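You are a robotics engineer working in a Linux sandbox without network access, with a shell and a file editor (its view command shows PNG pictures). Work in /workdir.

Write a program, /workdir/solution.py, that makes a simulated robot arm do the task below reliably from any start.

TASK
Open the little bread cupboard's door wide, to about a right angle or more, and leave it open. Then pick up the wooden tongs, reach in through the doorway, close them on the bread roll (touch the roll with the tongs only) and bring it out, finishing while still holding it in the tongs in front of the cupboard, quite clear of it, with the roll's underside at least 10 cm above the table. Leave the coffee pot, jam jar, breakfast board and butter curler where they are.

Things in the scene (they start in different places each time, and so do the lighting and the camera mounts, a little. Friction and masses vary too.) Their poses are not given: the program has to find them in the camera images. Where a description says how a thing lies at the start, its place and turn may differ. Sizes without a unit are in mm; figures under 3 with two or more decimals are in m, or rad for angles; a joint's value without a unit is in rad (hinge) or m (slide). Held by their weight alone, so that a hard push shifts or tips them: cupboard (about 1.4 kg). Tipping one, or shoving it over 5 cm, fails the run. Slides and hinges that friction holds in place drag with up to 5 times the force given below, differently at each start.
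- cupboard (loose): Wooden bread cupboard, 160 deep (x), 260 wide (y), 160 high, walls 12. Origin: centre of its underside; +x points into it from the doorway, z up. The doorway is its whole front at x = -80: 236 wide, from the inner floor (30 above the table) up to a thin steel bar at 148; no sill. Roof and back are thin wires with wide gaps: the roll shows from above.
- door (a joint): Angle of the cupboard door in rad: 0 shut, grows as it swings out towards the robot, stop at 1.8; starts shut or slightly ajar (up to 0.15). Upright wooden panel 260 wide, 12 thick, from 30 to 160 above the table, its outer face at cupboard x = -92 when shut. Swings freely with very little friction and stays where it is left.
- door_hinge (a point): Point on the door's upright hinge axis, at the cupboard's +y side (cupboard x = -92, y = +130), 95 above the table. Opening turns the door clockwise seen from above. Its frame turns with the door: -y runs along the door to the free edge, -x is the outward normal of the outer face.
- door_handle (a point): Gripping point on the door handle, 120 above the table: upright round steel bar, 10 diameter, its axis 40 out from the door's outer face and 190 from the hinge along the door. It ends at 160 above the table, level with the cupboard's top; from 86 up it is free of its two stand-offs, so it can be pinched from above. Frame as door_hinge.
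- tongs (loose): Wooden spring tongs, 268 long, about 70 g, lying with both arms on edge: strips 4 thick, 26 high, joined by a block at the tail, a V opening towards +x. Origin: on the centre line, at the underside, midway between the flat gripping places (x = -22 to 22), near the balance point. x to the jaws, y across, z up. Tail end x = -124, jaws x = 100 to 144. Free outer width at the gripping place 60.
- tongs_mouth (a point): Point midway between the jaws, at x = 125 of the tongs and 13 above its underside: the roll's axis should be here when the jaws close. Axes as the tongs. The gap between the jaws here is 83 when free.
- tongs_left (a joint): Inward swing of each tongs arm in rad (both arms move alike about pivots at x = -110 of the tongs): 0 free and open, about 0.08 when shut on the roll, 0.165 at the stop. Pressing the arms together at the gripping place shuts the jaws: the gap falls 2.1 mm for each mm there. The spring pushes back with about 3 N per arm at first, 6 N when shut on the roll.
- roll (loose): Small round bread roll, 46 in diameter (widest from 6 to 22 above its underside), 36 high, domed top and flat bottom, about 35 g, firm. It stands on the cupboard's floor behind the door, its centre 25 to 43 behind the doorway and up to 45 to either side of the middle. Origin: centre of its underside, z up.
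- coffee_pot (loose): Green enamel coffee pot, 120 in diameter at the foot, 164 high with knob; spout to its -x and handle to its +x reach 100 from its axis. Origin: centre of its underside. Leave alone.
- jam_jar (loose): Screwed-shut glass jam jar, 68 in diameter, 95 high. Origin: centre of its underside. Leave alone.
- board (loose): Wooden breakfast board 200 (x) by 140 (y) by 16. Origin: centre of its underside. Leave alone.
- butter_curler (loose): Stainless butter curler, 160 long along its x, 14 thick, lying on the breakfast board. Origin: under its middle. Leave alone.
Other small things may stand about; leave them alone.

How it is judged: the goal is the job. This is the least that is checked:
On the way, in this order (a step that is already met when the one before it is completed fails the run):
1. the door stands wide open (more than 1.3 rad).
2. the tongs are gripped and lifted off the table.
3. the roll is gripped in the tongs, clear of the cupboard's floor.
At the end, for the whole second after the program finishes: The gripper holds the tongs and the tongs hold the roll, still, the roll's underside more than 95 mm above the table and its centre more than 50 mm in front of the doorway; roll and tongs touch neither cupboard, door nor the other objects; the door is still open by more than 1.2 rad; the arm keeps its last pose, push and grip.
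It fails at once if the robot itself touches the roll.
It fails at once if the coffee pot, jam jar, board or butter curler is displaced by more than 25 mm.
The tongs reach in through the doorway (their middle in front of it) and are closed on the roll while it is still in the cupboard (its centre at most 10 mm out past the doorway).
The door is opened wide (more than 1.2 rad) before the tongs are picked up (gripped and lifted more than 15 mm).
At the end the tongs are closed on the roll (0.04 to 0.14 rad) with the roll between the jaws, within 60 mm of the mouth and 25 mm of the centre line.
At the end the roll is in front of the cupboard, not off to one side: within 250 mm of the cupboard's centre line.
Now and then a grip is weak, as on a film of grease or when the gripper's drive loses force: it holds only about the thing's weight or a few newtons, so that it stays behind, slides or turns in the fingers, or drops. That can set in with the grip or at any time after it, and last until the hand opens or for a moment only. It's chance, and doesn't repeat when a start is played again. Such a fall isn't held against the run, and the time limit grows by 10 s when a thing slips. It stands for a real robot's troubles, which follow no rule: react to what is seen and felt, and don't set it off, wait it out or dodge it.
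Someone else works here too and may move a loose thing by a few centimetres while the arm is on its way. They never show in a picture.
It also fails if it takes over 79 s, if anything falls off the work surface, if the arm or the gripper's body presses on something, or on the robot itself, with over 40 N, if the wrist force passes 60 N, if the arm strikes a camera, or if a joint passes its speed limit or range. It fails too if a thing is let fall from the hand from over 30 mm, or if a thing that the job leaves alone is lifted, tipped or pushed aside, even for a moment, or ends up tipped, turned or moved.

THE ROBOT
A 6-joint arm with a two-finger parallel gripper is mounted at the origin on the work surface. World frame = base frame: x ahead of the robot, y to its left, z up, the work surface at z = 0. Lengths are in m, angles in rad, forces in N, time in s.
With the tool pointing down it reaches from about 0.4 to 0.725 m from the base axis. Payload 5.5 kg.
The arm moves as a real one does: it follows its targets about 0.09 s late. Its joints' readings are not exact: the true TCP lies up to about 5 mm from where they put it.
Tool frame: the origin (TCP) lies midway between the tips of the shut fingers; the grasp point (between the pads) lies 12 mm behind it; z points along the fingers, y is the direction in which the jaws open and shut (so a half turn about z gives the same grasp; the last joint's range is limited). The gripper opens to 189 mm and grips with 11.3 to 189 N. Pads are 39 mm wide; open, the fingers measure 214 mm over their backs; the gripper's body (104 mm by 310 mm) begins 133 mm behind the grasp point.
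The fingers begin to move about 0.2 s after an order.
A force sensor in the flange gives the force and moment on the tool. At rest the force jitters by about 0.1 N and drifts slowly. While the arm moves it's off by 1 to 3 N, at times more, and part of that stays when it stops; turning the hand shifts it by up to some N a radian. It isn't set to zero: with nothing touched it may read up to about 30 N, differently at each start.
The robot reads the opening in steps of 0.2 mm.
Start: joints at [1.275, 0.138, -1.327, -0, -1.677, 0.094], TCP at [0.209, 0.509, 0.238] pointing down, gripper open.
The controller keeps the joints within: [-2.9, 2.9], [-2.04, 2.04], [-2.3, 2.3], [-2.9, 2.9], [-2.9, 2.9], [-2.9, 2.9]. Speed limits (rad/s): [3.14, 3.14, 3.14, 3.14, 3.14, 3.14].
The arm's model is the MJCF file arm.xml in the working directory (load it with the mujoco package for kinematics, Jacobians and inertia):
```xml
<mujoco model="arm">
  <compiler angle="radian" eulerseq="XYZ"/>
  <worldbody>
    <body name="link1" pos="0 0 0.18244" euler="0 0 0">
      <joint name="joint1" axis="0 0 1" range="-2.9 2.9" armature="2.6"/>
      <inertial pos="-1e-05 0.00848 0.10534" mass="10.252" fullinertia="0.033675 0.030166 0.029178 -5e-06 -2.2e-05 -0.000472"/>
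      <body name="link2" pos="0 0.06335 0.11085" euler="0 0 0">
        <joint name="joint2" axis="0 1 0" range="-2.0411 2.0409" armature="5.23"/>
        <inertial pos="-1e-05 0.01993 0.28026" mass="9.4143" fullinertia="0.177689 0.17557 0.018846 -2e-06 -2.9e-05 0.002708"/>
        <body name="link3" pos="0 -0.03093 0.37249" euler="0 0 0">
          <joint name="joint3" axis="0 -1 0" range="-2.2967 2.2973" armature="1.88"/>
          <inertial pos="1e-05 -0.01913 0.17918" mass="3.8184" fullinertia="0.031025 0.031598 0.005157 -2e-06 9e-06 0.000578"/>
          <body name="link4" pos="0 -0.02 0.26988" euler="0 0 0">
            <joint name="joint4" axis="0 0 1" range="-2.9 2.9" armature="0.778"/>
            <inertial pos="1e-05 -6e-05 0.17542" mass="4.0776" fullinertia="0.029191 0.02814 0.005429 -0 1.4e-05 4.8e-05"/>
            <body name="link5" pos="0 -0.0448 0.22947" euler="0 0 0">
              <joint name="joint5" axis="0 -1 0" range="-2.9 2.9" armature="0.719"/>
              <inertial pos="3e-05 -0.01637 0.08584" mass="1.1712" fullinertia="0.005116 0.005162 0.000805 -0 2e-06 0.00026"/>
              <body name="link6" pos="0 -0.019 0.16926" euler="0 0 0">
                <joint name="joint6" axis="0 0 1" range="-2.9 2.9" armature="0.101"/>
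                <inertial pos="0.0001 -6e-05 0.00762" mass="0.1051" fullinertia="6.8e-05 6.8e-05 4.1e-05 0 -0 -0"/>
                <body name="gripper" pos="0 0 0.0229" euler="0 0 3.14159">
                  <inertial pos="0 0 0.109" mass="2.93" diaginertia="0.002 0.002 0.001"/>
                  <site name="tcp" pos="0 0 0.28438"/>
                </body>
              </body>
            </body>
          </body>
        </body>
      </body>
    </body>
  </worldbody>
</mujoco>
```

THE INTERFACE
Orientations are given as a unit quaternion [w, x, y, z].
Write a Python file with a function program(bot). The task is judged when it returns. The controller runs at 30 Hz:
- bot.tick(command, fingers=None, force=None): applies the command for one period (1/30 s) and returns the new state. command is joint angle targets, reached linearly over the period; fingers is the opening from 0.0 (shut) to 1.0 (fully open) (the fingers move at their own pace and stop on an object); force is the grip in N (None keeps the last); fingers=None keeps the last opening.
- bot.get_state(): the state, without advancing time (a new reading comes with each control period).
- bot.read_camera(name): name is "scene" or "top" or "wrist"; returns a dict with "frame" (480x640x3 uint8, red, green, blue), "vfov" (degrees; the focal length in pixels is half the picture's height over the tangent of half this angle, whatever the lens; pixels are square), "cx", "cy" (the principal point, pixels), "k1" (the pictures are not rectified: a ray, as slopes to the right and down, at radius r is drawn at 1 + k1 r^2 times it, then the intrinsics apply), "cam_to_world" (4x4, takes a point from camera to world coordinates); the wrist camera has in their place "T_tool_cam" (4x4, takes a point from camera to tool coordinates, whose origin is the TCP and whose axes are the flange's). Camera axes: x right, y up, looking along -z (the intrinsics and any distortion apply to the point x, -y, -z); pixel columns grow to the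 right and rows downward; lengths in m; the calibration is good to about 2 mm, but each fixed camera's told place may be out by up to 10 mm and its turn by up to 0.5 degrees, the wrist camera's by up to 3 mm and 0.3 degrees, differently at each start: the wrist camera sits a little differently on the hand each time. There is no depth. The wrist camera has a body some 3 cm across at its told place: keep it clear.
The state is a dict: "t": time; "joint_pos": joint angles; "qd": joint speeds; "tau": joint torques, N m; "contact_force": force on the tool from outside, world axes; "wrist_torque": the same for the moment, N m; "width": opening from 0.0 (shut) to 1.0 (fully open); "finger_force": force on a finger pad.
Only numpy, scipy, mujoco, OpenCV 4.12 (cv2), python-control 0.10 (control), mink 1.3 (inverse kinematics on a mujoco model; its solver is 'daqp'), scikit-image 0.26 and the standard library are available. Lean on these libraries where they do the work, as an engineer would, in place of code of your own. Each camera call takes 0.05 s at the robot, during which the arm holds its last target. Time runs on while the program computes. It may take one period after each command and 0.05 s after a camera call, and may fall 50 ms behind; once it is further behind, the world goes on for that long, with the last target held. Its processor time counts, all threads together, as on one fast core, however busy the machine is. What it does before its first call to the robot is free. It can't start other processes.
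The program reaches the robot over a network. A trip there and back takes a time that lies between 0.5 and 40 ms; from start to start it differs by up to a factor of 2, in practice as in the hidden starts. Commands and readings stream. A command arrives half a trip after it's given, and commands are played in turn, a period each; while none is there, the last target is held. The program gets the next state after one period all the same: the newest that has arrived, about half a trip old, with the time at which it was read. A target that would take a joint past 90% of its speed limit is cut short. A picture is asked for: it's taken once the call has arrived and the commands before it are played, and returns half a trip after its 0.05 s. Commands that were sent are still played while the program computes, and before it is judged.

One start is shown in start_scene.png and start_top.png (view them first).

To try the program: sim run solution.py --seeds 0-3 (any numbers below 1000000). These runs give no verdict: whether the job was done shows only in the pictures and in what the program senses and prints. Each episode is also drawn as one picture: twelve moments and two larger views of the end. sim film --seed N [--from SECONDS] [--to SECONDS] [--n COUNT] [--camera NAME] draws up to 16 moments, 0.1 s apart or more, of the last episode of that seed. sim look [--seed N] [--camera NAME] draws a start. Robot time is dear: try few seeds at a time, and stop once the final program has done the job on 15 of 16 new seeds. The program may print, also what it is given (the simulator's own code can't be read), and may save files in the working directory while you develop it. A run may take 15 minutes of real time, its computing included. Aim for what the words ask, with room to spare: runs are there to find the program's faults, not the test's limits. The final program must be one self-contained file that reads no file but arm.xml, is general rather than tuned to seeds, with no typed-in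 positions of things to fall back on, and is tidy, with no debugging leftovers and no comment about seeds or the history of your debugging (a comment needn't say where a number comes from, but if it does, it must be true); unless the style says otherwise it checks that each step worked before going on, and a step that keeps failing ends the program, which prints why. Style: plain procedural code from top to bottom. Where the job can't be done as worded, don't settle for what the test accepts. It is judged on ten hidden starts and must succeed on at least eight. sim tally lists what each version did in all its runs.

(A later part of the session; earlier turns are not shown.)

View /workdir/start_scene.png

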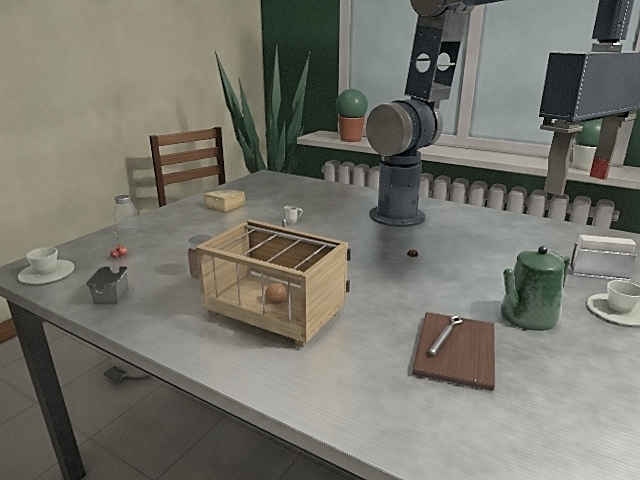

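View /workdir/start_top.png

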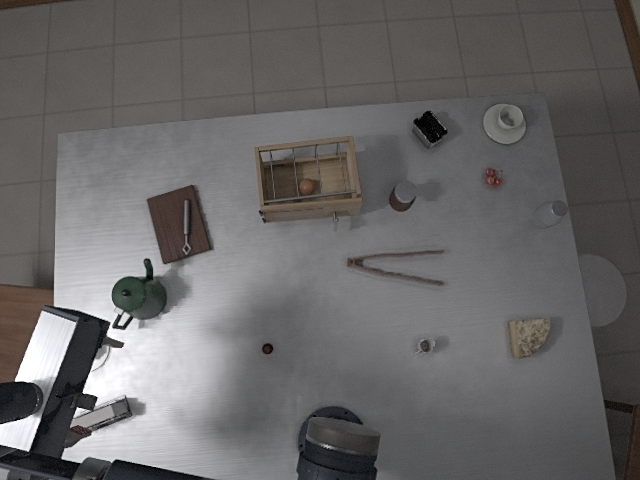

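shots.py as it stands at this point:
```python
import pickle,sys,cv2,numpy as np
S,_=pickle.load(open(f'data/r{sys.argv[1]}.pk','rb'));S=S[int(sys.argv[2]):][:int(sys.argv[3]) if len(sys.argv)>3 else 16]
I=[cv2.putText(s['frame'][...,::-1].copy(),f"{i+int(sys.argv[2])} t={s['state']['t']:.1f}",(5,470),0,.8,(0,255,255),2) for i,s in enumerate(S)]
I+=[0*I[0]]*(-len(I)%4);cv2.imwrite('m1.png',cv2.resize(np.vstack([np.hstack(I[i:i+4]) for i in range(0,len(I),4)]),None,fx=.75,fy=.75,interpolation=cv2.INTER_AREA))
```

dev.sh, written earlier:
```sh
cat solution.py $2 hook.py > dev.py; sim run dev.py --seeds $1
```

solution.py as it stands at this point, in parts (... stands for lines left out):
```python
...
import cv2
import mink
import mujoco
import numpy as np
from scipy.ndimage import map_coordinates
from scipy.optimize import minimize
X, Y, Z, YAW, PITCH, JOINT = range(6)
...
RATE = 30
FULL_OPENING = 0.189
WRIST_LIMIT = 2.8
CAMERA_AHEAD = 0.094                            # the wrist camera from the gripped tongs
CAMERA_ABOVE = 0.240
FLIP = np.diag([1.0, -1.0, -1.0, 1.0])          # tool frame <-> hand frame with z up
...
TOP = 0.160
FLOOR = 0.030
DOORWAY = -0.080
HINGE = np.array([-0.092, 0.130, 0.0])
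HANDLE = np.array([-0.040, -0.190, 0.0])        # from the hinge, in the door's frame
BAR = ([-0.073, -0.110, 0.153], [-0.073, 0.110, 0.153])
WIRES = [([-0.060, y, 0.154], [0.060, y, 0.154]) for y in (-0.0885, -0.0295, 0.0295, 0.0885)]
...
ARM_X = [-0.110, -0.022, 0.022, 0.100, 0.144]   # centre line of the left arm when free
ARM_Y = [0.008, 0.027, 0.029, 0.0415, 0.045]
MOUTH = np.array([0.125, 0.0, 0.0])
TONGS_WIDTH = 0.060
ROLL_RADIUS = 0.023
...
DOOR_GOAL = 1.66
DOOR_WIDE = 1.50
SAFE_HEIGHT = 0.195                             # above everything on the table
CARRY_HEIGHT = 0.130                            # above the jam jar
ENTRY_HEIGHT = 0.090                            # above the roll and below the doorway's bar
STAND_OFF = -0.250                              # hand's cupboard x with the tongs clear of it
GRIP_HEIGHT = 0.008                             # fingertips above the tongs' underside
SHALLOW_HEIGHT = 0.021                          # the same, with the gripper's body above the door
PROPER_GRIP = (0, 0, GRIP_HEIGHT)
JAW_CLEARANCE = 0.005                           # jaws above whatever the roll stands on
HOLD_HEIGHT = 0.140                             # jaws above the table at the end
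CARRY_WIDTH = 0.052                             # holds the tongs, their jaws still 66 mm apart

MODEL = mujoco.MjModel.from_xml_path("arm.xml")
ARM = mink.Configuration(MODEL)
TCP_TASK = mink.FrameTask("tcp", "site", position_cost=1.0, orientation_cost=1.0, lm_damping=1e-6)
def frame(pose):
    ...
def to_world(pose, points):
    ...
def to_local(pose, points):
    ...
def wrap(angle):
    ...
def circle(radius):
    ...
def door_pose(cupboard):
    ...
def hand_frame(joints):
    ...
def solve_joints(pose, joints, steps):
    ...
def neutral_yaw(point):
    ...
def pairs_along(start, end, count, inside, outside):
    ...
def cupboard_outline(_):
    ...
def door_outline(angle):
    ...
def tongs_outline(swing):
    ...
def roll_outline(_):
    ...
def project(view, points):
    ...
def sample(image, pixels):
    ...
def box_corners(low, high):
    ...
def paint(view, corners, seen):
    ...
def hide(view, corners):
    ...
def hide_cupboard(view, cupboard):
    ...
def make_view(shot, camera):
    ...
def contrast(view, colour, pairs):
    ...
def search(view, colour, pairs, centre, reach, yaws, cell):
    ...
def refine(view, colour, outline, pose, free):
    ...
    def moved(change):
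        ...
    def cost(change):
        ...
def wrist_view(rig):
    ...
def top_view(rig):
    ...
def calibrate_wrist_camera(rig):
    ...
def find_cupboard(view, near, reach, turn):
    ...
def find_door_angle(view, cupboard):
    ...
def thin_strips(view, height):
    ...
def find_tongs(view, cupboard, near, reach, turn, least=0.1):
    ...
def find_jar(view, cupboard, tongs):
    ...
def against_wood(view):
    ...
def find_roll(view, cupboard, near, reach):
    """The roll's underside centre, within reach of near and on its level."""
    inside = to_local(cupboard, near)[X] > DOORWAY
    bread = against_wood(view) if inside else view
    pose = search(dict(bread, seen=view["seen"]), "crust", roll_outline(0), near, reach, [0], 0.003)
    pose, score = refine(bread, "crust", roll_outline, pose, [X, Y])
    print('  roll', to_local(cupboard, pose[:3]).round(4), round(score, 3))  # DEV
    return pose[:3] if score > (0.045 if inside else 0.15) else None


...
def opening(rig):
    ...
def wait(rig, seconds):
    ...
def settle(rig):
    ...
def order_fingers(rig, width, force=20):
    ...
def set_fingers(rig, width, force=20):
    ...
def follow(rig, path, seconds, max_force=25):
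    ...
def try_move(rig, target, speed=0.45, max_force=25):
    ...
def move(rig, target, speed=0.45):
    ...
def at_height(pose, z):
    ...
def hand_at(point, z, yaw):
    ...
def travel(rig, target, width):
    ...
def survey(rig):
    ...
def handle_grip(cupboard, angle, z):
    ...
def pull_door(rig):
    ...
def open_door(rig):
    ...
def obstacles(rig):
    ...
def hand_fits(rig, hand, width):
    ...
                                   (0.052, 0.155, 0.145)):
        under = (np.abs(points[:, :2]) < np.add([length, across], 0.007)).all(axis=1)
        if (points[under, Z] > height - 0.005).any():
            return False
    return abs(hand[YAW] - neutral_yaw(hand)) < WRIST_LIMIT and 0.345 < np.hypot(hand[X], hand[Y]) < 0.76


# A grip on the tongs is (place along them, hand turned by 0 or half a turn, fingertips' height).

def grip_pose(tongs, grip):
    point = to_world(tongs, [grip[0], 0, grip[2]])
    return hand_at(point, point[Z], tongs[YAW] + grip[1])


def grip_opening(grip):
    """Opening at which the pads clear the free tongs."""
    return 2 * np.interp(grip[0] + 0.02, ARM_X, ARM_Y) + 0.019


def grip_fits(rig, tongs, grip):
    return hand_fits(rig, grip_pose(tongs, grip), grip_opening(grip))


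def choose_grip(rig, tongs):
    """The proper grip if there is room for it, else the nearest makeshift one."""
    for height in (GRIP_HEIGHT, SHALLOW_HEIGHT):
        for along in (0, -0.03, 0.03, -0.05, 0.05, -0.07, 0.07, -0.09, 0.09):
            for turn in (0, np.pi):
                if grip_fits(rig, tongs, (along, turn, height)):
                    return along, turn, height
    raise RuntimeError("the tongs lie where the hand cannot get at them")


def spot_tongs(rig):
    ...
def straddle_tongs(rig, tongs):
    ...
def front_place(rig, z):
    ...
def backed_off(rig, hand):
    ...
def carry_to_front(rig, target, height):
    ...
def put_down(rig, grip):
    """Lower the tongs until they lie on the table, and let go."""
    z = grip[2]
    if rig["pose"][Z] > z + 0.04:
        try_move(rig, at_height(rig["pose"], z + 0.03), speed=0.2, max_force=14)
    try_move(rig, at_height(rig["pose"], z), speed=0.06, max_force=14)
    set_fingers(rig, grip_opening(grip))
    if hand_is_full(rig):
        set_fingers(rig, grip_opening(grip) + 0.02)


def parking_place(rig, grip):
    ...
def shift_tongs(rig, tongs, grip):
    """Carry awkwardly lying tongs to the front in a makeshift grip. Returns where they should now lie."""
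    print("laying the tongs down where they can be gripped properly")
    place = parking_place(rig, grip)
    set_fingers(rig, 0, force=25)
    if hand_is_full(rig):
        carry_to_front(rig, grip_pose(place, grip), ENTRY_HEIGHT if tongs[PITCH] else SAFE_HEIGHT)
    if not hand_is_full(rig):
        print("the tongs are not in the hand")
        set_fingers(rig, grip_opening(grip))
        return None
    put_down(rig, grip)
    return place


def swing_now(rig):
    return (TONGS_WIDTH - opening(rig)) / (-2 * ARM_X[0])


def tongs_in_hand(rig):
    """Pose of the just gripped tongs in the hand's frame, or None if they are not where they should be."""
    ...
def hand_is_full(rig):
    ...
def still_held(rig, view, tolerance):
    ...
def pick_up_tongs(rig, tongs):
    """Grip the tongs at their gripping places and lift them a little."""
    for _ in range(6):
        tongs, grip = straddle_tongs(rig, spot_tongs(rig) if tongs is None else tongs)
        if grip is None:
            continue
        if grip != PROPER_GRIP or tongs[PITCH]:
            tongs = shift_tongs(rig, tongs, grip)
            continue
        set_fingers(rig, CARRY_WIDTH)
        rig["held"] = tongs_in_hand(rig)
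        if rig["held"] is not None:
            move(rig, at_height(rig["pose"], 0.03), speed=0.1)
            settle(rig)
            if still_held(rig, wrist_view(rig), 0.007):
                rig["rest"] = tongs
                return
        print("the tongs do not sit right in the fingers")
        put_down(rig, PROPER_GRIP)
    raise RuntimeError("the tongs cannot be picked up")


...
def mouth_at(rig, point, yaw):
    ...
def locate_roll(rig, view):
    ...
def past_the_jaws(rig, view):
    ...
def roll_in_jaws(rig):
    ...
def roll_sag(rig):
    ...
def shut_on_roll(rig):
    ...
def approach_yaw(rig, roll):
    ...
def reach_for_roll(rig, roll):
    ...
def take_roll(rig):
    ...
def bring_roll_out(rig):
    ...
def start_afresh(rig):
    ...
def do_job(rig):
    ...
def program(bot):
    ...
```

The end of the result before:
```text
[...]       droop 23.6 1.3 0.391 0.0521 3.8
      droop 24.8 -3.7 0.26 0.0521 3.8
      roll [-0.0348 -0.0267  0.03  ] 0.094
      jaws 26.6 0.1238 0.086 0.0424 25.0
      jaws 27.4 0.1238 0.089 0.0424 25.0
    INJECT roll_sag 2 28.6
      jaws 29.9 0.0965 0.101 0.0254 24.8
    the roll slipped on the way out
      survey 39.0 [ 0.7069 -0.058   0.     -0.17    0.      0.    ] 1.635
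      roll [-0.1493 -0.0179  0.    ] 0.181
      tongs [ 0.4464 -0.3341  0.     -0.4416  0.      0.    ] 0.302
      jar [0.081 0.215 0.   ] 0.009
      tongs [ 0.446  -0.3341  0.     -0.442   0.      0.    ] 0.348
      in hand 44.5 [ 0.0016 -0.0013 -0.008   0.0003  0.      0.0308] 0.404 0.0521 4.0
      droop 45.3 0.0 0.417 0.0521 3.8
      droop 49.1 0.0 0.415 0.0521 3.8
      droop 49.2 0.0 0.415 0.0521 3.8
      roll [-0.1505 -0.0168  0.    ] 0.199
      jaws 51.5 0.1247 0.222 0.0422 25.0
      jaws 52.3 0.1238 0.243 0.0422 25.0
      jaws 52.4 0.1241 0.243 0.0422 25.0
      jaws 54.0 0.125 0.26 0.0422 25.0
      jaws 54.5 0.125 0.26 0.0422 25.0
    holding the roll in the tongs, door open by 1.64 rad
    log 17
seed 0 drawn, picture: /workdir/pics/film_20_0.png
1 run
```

```bash
cd /workdir; python -c "
import pickle,numpy as np
exec(open('solution.py').read())
_,S=pickle.load(open(f'data/r16.pk','rb'))
for s in S[-70::2]: print(round(s['t'],2),hand_frame(s['joint_pos'])[:3,3].round(4),hand_frame(s['cmd'])[2,3].round(4),round(s['width']*189,1),round(s['finger_force'],1),s['contact_force'].round(1),s['wrist_torque'].round(2))
"; sim film --seed 3 --from 35.5 --to 38.9 --n 8 --camera scene
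```

View /workdir/pics/film_19_3.png

```text
35.36 [0.4745 0.0327 0.052 ] 0.051 76.8 0.0 [ 3.4 -1.1 -1.4] [-0.02 -0.03 -0.01]
35.42 [0.4746 0.0328 0.0511] 0.051 76.8 0.0 [ 3.  -1.   0.1] [-0.02 -0.03 -0.  ]
35.49 [0.4748 0.0328 0.0511] 0.0509 76.8 0.0 [ 2.9 -1.5  0.9] [-0.01 -0.04 -0.01]
35.56 [0.4749 0.0328 0.0511] 0.0504 76.8 0.0 [ 2.9 -1.2  0.8] [-0.02 -0.03 -0.01]
35.62 [0.4751 0.0329 0.051 ] 0.0491 76.8 0.0 [ 2.9 -1.7  0.8] [-0.03 -0.   -0.01]
35.69 [0.4752 0.0329 0.05  ] 0.047 76.8 0.0 [ 3.5 -1.   1.5] [-0.01 -0.03 -0.  ]
35.76 [0.475  0.0328 0.0482] 0.0442 76.8 0.0 [ 3.3 -1.4  1. ] [-0.02 -0.03 -0.  ]
35.83 [0.475  0.0328 0.0456] 0.0408 76.8 0.0 [ 3.5 -1.   1.2] [-0.02 -0.04 -0.  ]
35.89 [0.4749 0.0328 0.0424] 0.037 76.8 0.0 [ 3.  -1.2  0.6] [-0.02 -0.03 -0.01]
35.96 [0.4749 0.0328 0.0388] 0.0331 76.8 0.0 [ 2.9 -0.9  0.9] [-0.02 -0.04 -0.  ]
36.02 [0.4748 0.0328 0.0349] 0.0295 76.8 0.0 [ 3.3 -0.6  0.3] [-0.01 -0.03 -0.  ]
36.09 [0.4748 0.0328 0.0311] 0.0263 76.8 0.0 [ 3.4 -0.2  0.9] [-0.01 -0.04 -0.01]
36.16 [0.4747 0.0328 0.0277] 0.0238 76.8 0.0 [ 3.  -1.2 -0. ] [-0.02 -0.03  0.  ]
36.23 [0.4747 0.0328 0.0249] 0.0222 76.8 0.0 [ 2.9 -1.  -0.1] [-0.01 -0.04 -0.01]
36.29 [0.4747 0.0328 0.0229] 0.0213 76.8 0.0 [ 2.8 -1.1  0.3] [-0.01 -0.03 -0.  ]
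36.36 [0.4747 0.0328 0.0216] 0.021 76.8 0.0 [ 3.  -0.9 -0.1] [-0.01 -0.04 -0.  ]
36.42 [0.4747 0.0328 0.0211] 0.021 76.8 0.0 [ 2.8 -1.1  0.3] [-0.01 -0.04  0.  ]
36.49 [0.4748 0.0328 0.021 ] 0.021 76.8 0.0 [ 2.9 -1.   0.6] [-0.01 -0.03 -0.  ]
36.56 [0.4748 0.0328 0.021 ] 0.021 76.8 0.0 [ 3.2 -0.9  0.7] [-0.01 -0.03  0.  ]
36.62 [0.4748 0.0328 0.021 ] 0.021 76.8 0.0 [ 2.8 -0.8  0.5] [-0.02 -0.04 -0.01]
36.69 [0.4748 0.0328 0.021 ] 0.021 76.8 0.0 [ 2.9 -0.9  0.2] [-0.01 -0.03 -0.  ]
36.76 [0.4748 0.0328 0.021 ] 0.021 75.6 0.0 [ 2.9 -0.8  0.7] [-0.03 -0.04 -0.01]
36.83 [0.4748 0.0328 0.021 ] 0.021 62.5 0.0 [ 3.  -0.8  0.5] [-0.03 -0.04 -0.01]
36.89 [0.4748 0.0328 0.021 ] 0.021 44.3 6.6 [ 3.5 -0.6  1.7] [ 0.   -0.08 -0.01]
36.96 [0.4748 0.0328 0.021 ] 0.021 24.9 23.0 [ 2.3 -0.8  8. ] [0.06 0.13 0.  ]
37.02 [0.4748 0.0328 0.021 ] 0.021 24.0 29.3 [ 2.6 -0.6  7. ] [-0.07 -0.03 -0.02]
37.09 [0.4749 0.0328 0.0211] 0.021 23.3 49.7 [ 2.5 -3.1 29.1] [-0.5   0.54 -0.03]
37.16 [0.4749 0.0327 0.0211] 0.021 23.1 53.0 [ 2.2 -3.8 32.9] [-0.7   0.64 -0.02]
37.23 [0.4749 0.0327 0.0211] 0.021 23.1 53.9 [ 1.9 -4.  33.8] [-0.77  0.69 -0.03]
37.29 [0.4749 0.0327 0.0211] 0.021 23.1 54.1 [ 2.1 -4.2 34.3] [-0.79  0.7  -0.02]
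37.36 [0.4749 0.0327 0.0211] 0.0217 23.1 54.2 [ 2.3 -4.3 34.4] [-0.79  0.71 -0.02]
37.42 [0.4749 0.0327 0.0211] 0.0238 23.1 54.2 [ 1.9 -4.4 34.4] [-0.79  0.71 -0.02]
37.49 [0.4749 0.0327 0.0211] 0.028 23.1 53.9 [ 6.3 -3.7 31. ] [-0.7  -0.53 -0.06]
37.56 [0.473  0.0325 0.0215] 0.0311 22.8 47.4 [ 4.7 -0.2 -1.4] [ 0.08 -0.28 -0.  ]
37.62 [0.4702 0.032  0.0231] 0.0225 22.8 45.0 [ 1.1 -1.8  4.3] [-0.07  0.21 -0.01]
picture: /workdir/pics/part_3_3.png
```

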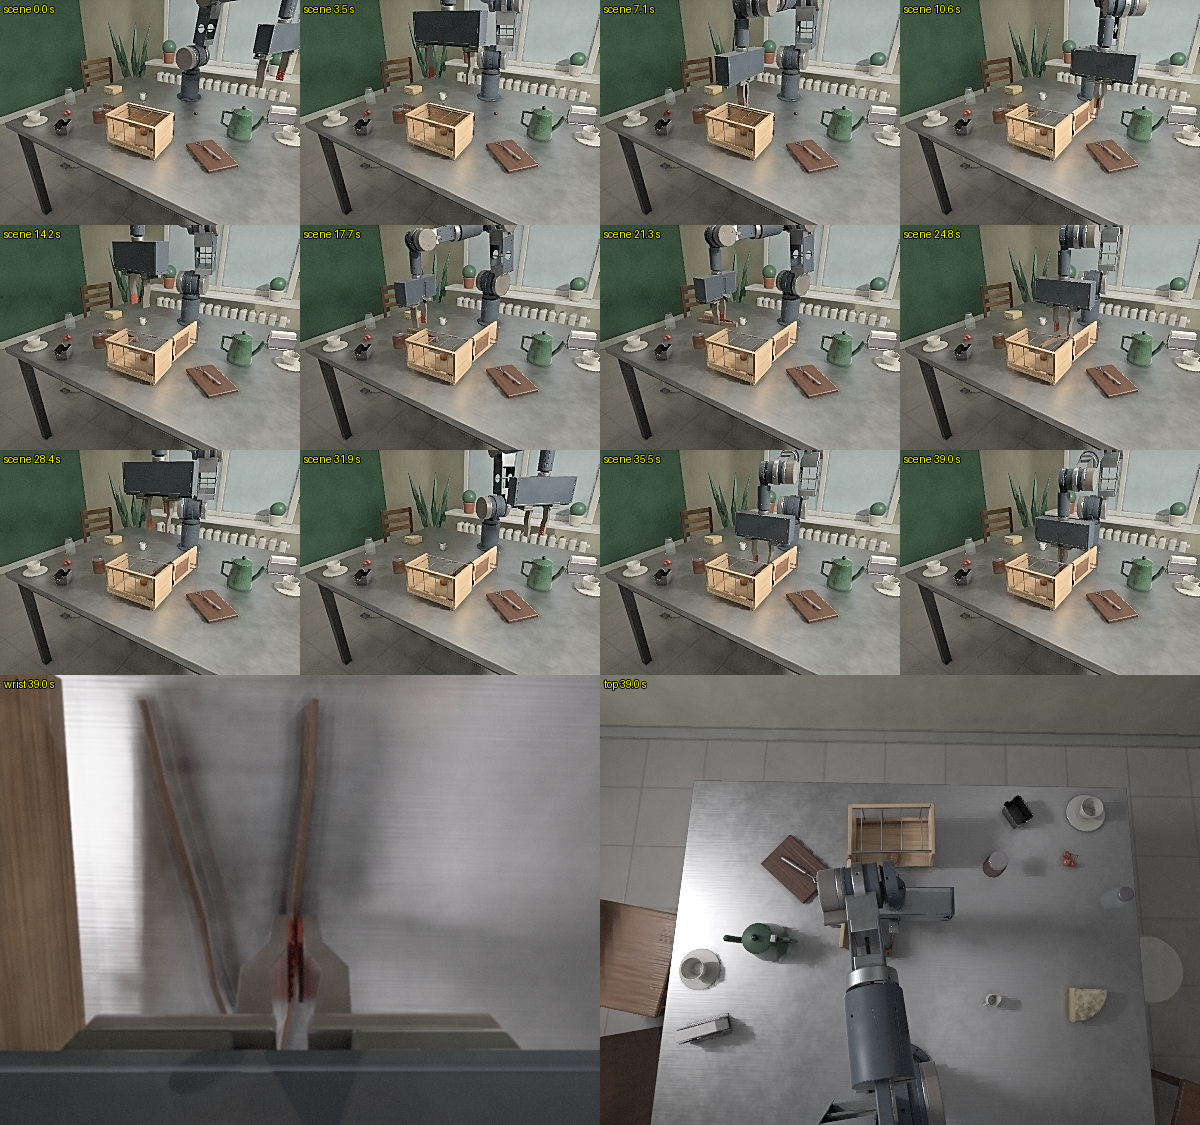

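```bash
cd /workdir; python - <<'E'
s=open('solution.py').read()
def rep(a,b,n=1):
    global s
    assert s.count(a)==n,(s.count(a),a);s=s.replace(a,b)
def between(a,b,t):
    global s
    i=s.index(a);j=s.index(b,i);s=s[:i]+t+s[j:]
between('SHALLOW_HEIGHT =','JAW_CLEARANCE =','PROPER_GRIP = (0, 0)\n')
between('# A grip on the tongs','def grip_fits','''# A grip on the tongs is (place along them, turn of the hand). With a quarter turn it is no
# grip but a hook: the shut fingers stand between the arms and can slide the tongs sideways.

def is_hook(grip):
    return abs(grip[1]) == np.pi / 2


def grip_pose(tongs, grip):
    point = to_world(tongs, [grip[0], 0, GRIP_HEIGHT])
    return hand_at(point, point[Z], tongs[YAW] + grip[1])


def grip_opening(grip):
    """Opening at which the fingers clear the free tongs."""
    return 0.0 if is_hook(grip) else 2 * np.interp(grip[0] + 0.02, ARM_X, ARM_Y) + 0.019


''')
between('    for height in (GRIP_HEIGHT, SHALLOW','    raise RuntimeError("the tongs lie where','''    grips = [(along, turn) for along in (0, -0.03, 0.03, -0.05, 0.05, -0.07, 0.07, -0.09, 0.09) for turn in (0, np.pi)]
    hooks = [(along, turn) for along in (0.01, 0, 0.03, -0.02, 0.05) for turn in (np.pi / 2, -np.pi / 2)]
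    for grip in grips + hooks:
        if grip_fits(rig, tongs, grip):
            return grip
''')
between('    z = grip[2]\n','    set_fingers(rig, grip_opening(grip))','''    if rig["pose"][Z] > 0.05:
        try_move(rig, at_height(rig["pose"], 0.04), speed=0.2, max_force=14)
    try_move(rig, at_height(rig["pose"], GRIP_HEIGHT), speed=0.06, max_force=14)
''')
rep('def swing_now(','''def slide_tongs(rig, tongs):
    """Slide the hooked tongs away from the open door. Returns where they should now lie."""
    print("sliding the tongs away from the door")
    aside = max(0.03, to_local(rig["cupboard"], tongs[:3])[Y] + 0.075)
    shift = frame(rig["cupboard"])[:3, Y] * -aside
    try_move(rig, rig["pose"] + [*shift, 0], speed=0.1, max_force=8)
    return tongs + [*shift, 0, 0, 0]


def swing_now(''')
rep('''        if grip != PROPER_GRIP or tongs[PITCH]:
            tongs = shift_tongs(rig, tongs, grip)
''','''        if grip != PROPER_GRIP or tongs[PITCH]:
            tongs = slide_tongs(rig, tongs) if is_hook(grip) else shift_tongs(rig, tongs, grip)
''')
rep('(0.045 if inside else 0.15)','(0.045 if inside else 0.11)')
open('solution.py','w').write(s)
E
bash dev.sh 3 iA.py; bash dev.sh 4 iB.py;bash dev.sh 0 iD.py
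```

```text
seed 3: ran (57.11 s, 1.14 s of it while the program computed)
  peaks (forces smoothed over 0.04 s; joint_speed as a share of its limit): {'wrist_N': 6.68, 'joint_speed': 0.62}; upsets: ['tongs was moved 25 mm at 7.9 s']
  printed:
      mount [-0.0006  0.0004 -0.    ]
      tongs [ 0.5039 -0.2931  0.     -1.4717  0.      0.    ] 0.078
      survey 3.3 [0.7241 0.0468 0.     0.0332 0.     0.    ] 0.01
      again [0.7249 0.0476 0.     0.0252 0.     0.    ]
      handle 0.009682541366143403 12.001159340143204 [2.4 1.4 1.3]
      survey 13.6 [0.7237 0.047  0.     0.0327 0.     0.    ] 1.6400000000000001
      roll [-0.0533 -0.0066  0.03  ] 0.106
      tongs [ 0.4865 -0.2613  0.     -1.4676  0.      0.    ] 0.229
      jar [0.042 0.162 0.   ] 0.125
      tongs [ 0.4865 -0.2605  0.     -1.4669  0.      0.    ] 0.259
      in hand 19.9 [ 0.0027 -0.0008 -0.008  -0.0014  0.      0.0284] 0.319 0.0521 3.9
      droop 20.8 0.0 0.318 0.0521 3.8
    INJECT still_held 2 24.5
      droop 25.7 53.8 0.125 0.0521 0.0
    the tongs slipped on the way
    the tongs have dropped
      survey 27.7 [0.724  0.0471 0.     0.0326 0.     0.    ] 1.6400000000000001
      roll [-0.3314 -0.0069  0.    ] 0.047
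      roll [-0.0534 -0.0068  0.03  ] 0.106
      tongs [0.4809 0.0287 0.     0.0236 0.     0.    ] 0.062
      tongs [0.4761 0.0334 0.     0.0275 0.     0.    ] 0.225
      jar [0.098 0.107 0.   ] 0.023
      tongs [0.4788 0.0316 0.     0.0311 0.     0.    ] 0.251
    sliding the tongs away from the door
      tongs [ 0.4753 -0.0303  0.      0.0162  0.      0.    ] 0.233
      jar [0.103 0.163 0.   ] 0.027
      tongs [ 0.4743 -0.0303  0.      0.0171  0.      0.    ] 0.261
      in hand 46.2 [ 0.0032 -0.0006 -0.008  -0.0002  0.      0.0283] 0.319 0.0521 3.9
      droop 47.0 1.3 0.324 0.0521 3.8
      droop 49.2 2.5 0.306 0.0521 3.8
      droop 50.3 5.0 0.225 0.0521 3.8
      roll [-0.0546 -0.0066  0.03  ] 0.111
      jaws 52.0 0.1247 0.12 0.0426 25.0
      jaws 52.9 0.1241 0.122 0.0426 25.0
      jaws 53.9 0.1253 0.251 0.0426 25.0
      jaws 55.3 0.1241 0.274 0.0426 25.0
      jaws 55.8 0.1241 0.274 0.0426 25.0
    holding the roll in the tongs, door open by 1.64 rad
    log 18
seed 3 drawn, picture: /workdir/pics/film_21_3.png
1 run
seed 4: ran (61.38 s, 1.14 s of it while the program computed)
  peaks (forces smoothed over 0.04 s; joint_speed as a share of its limit): {'wrist_N': 19.71, 'joint_speed': 0.62}
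  printed:
      mount [-0.0009  0.0011 -0.    ]
      tongs [ 0.5732 -0.322   0.      1.3149  0.      0.    ] 0.104
      survey 3.4 [ 0.7323 -0.0324  0.     -0.1469  0.      0.    ] 0.065
      again [ 0.7301 -0.031   0.     -0.1438  0.      0.    ]
      handle 0.009682541366143403 11.999640762805939 [-6.8 -2.6 -2.4]
      survey 13.4 [ 0.7279 -0.0321  0.     -0.1458  0.      0.    ] 1.635
      roll [-0.0206  0.0565  0.03  ] 0.078
      tongs [ 0.5798 -0.3333  0.      1.3276  0.      0.    ] 0.217
      jar [ 0.076 -0.12   0.   ] 0.172
      tongs [ 0.5788 -0.3333  0.      1.3276  0.      0.    ] 0.248
      in hand 19.3 [ 0.0025 -0.     -0.008  -0.0003  0.      0.0314] 0.294 0.0521 3.9
      droop 20.1 0.0 0.295 0.0521 3.8
      droop 24.6 1.3 0.302 0.0521 3.8
    INJECT still_held 3 25.9
      droop 27.1 -56.2 0.032 0.0521 0.0
    the tongs slipped above the roll
    the tongs have dropped
      survey 28.9 [ 0.7339 -0.0328  0.     -0.145   0.      0.    ] 1.635
      roll [-0.2563 -0.0251  0.    ] 0.044
      roll [-0.0277  0.0562  0.03  ] 0.082
      tongs [ 0.5781  0.0108  0.0176  0.2847 -0.1404  0.    ] 0.06
      tongs [ 0.5807  0.0037  0.0175  0.2998 -0.1397  0.    ] 0.204
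      jar [ 0.101  0.119 -0.032] 0.021
      tongs [ 0.5797  0.0034  0.0168  0.3015 -0.1342  0.    ] 0.219
    laying the tongs down where they can be gripped properly
      bump [ 0.478 -0.056  0.008 -0.145] [-1.9 -1.  20.9]
      tongs [ 0.4794 -0.0572  0.     -0.1384  0.      0.    ] 0.209
      jar [ 0.17  -0.027  0.   ] 0.036
      tongs [ 0.4785 -0.0571  0.     -0.1376  0.      0.    ] 0.245
      in hand 48.0 [ 0.0012  0.0001 -0.008  -0.0004  0.      0.0312] 0.302 0.0521 3.9
      droop 48.8 0.0 0.309 0.0521 3.7
      droop 51.5 1.3 0.297 0.0521 3.7
      droop 52.8 -2.5 0.152 0.0521 3.7
      roll [-0.0456  0.0747  0.03  ] 0.008
    the roll is not where it was
      survey 60.0 [ 0.729  -0.0319  0.     -0.1426  0.      0.    ] 1.6400000000000001
      roll [-0.3272 -0.0609  0.    ] 0.054
      roll [0.0506 0.1045 0.03  ] 0.008
    giving up: the roll is nowhere to be seen
    log 19
seed 4 drawn, picture: /workdir/pics/film_22_4.png
1 run
seed 0: stopped at 79.00 s: out of time (79.0 s, 1.28 s of it while the program computed)
  peaks (forces smoothed over 0.04 s; joint_speed as a share of its limit): {'wrist_N': 28.47, 'joint_speed': 0.62}
  printed:
      mount [ 0.0009  0.0009 -0.    ]
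      tongs [ 0.4553 -0.3299  0.     -0.4565  0.      0.    ] 0.122
      survey 3.5 [ 0.7077 -0.0582  0.     -0.1723  0.      0.    ] 0.1
      again [ 0.7101 -0.0579  0.     -0.1672  0.      0.    ]
      handle 0.009682541366143403 12.000054270029068 [  3.2   8.4 -10. ]
      survey 13.4 [ 0.7069 -0.0581  0.     -0.1732  0.      0.    ] 1.6300000000000001
      roll [-0.0341 -0.0271  0.03  ] 0.076
      tongs [ 0.4476 -0.3326  0.     -0.4396  0.      0.    ] 0.302
      jar [0.081 0.215 0.   ] 0.009
      tongs [ 0.447  -0.3328  0.     -0.4383  0.      0.    ] 0.346
      in hand 18.9 [ 0.0016 -0.0013 -0.008  -0.0009  0.      0.031 ] 0.403 0.0521 3.9
      droop 19.7 0.0 0.414 0.0521 3.9
      droop 23.5 1.3 0.391 0.0521 3.9
      droop 24.6 -3.7 0.261 0.0521 3.9
      roll [-0.0347 -0.0268  0.03  ] 0.095
      jaws 26.4 0.1241 0.089 0.0424 25.0
      jaws 27.2 0.1238 0.09 0.0424 25.0
      jaws 28.5 0.1244 0.247 0.0424 25.0
    INJECT roll_sag 3 29.8
      jaws 31.1 0.0815 0.026 0.0005 0.0
    the roll slipped as it was held up
    the tongs have dropped
      survey 33.0 [ 0.7074 -0.0584  0.     -0.1712  0.      0.    ] 1.635
      roll [-0.2371  0.0101  0.    ] 0.124
      tongs [ 0.4239 -0.0093  0.     -0.1541  0.      0.    ] 0.072
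      tongs [ 0.4129 -0.0126  0.     -0.1385  0.      0.    ] 0.272
      jar [0.141 0.111 0.   ] 0.02
      tongs [ 0.4142 -0.0133  0.     -0.1374  0.      0.    ] 0.322
    sliding the tongs away from the door
      tongs [ 0.4007 -0.0758  0.     -0.0869  0.      0.    ] 0.277
      jar [0.152 0.154 0.   ] 0.022
      tongs [ 0.3998 -0.076   0.     -0.0851  0.      0.    ] 0.313
      in hand 51.8 [ 0.0031 -0.0013 -0.008   0.0002  0.      0.0302] 0.363 0.0521 4.0
      droop 52.6 0.0 0.382 0.0521 3.8
      droop 55.4 0.0 0.391 0.0521 3.8
      droop 55.5 0.0 0.393 0.0521 3.8
      roll [-0.3111  0.0423  0.    ] 0.053
    the roll is not where it was
      bump [ 0.444 -0.114  0.037 -0.171] [-0.8 -2.  15.4]
      survey 60.9 [ 0.7073 -0.0579  0.     -0.168   0.      0.    ] 1.6400000000000001
      roll [-0.2282 -0.0334  0.    ] 0.15
      tongs [ 0.448  -0.1162  0.     -0.1733  0.      0.    ] 0.296
      jar [-0.005  0.085  0.   ] 0.108
      tongs [ 0.4483 -0.1157  0.     -0.1677  0.      0.    ] 0.333
    laying the tongs down where they can be gripped properly
      tongs [ 0.4374 -0.1559  0.     -0.1677  0.      0.    ] 0.3
      jar [0.018 0.135 0.   ] 0.116
      tongs [ 0.4363 -0.1563  0.     -0.1669  0.      0.    ] 0.343
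      in hand 77.7 [ 0.0016 -0.0013 -0.008   0.0002  0.      0.0305] 0.397 0.0521 3.8
      droop 78.5 0.0 0.406 0.0521 3.8
seed 0 drawn, picture: /workdir/pics/film_23_0.png
1 run
```

```bash
cd /workdir; python shots.py 19 9 16
```

View /workdir/m1.png

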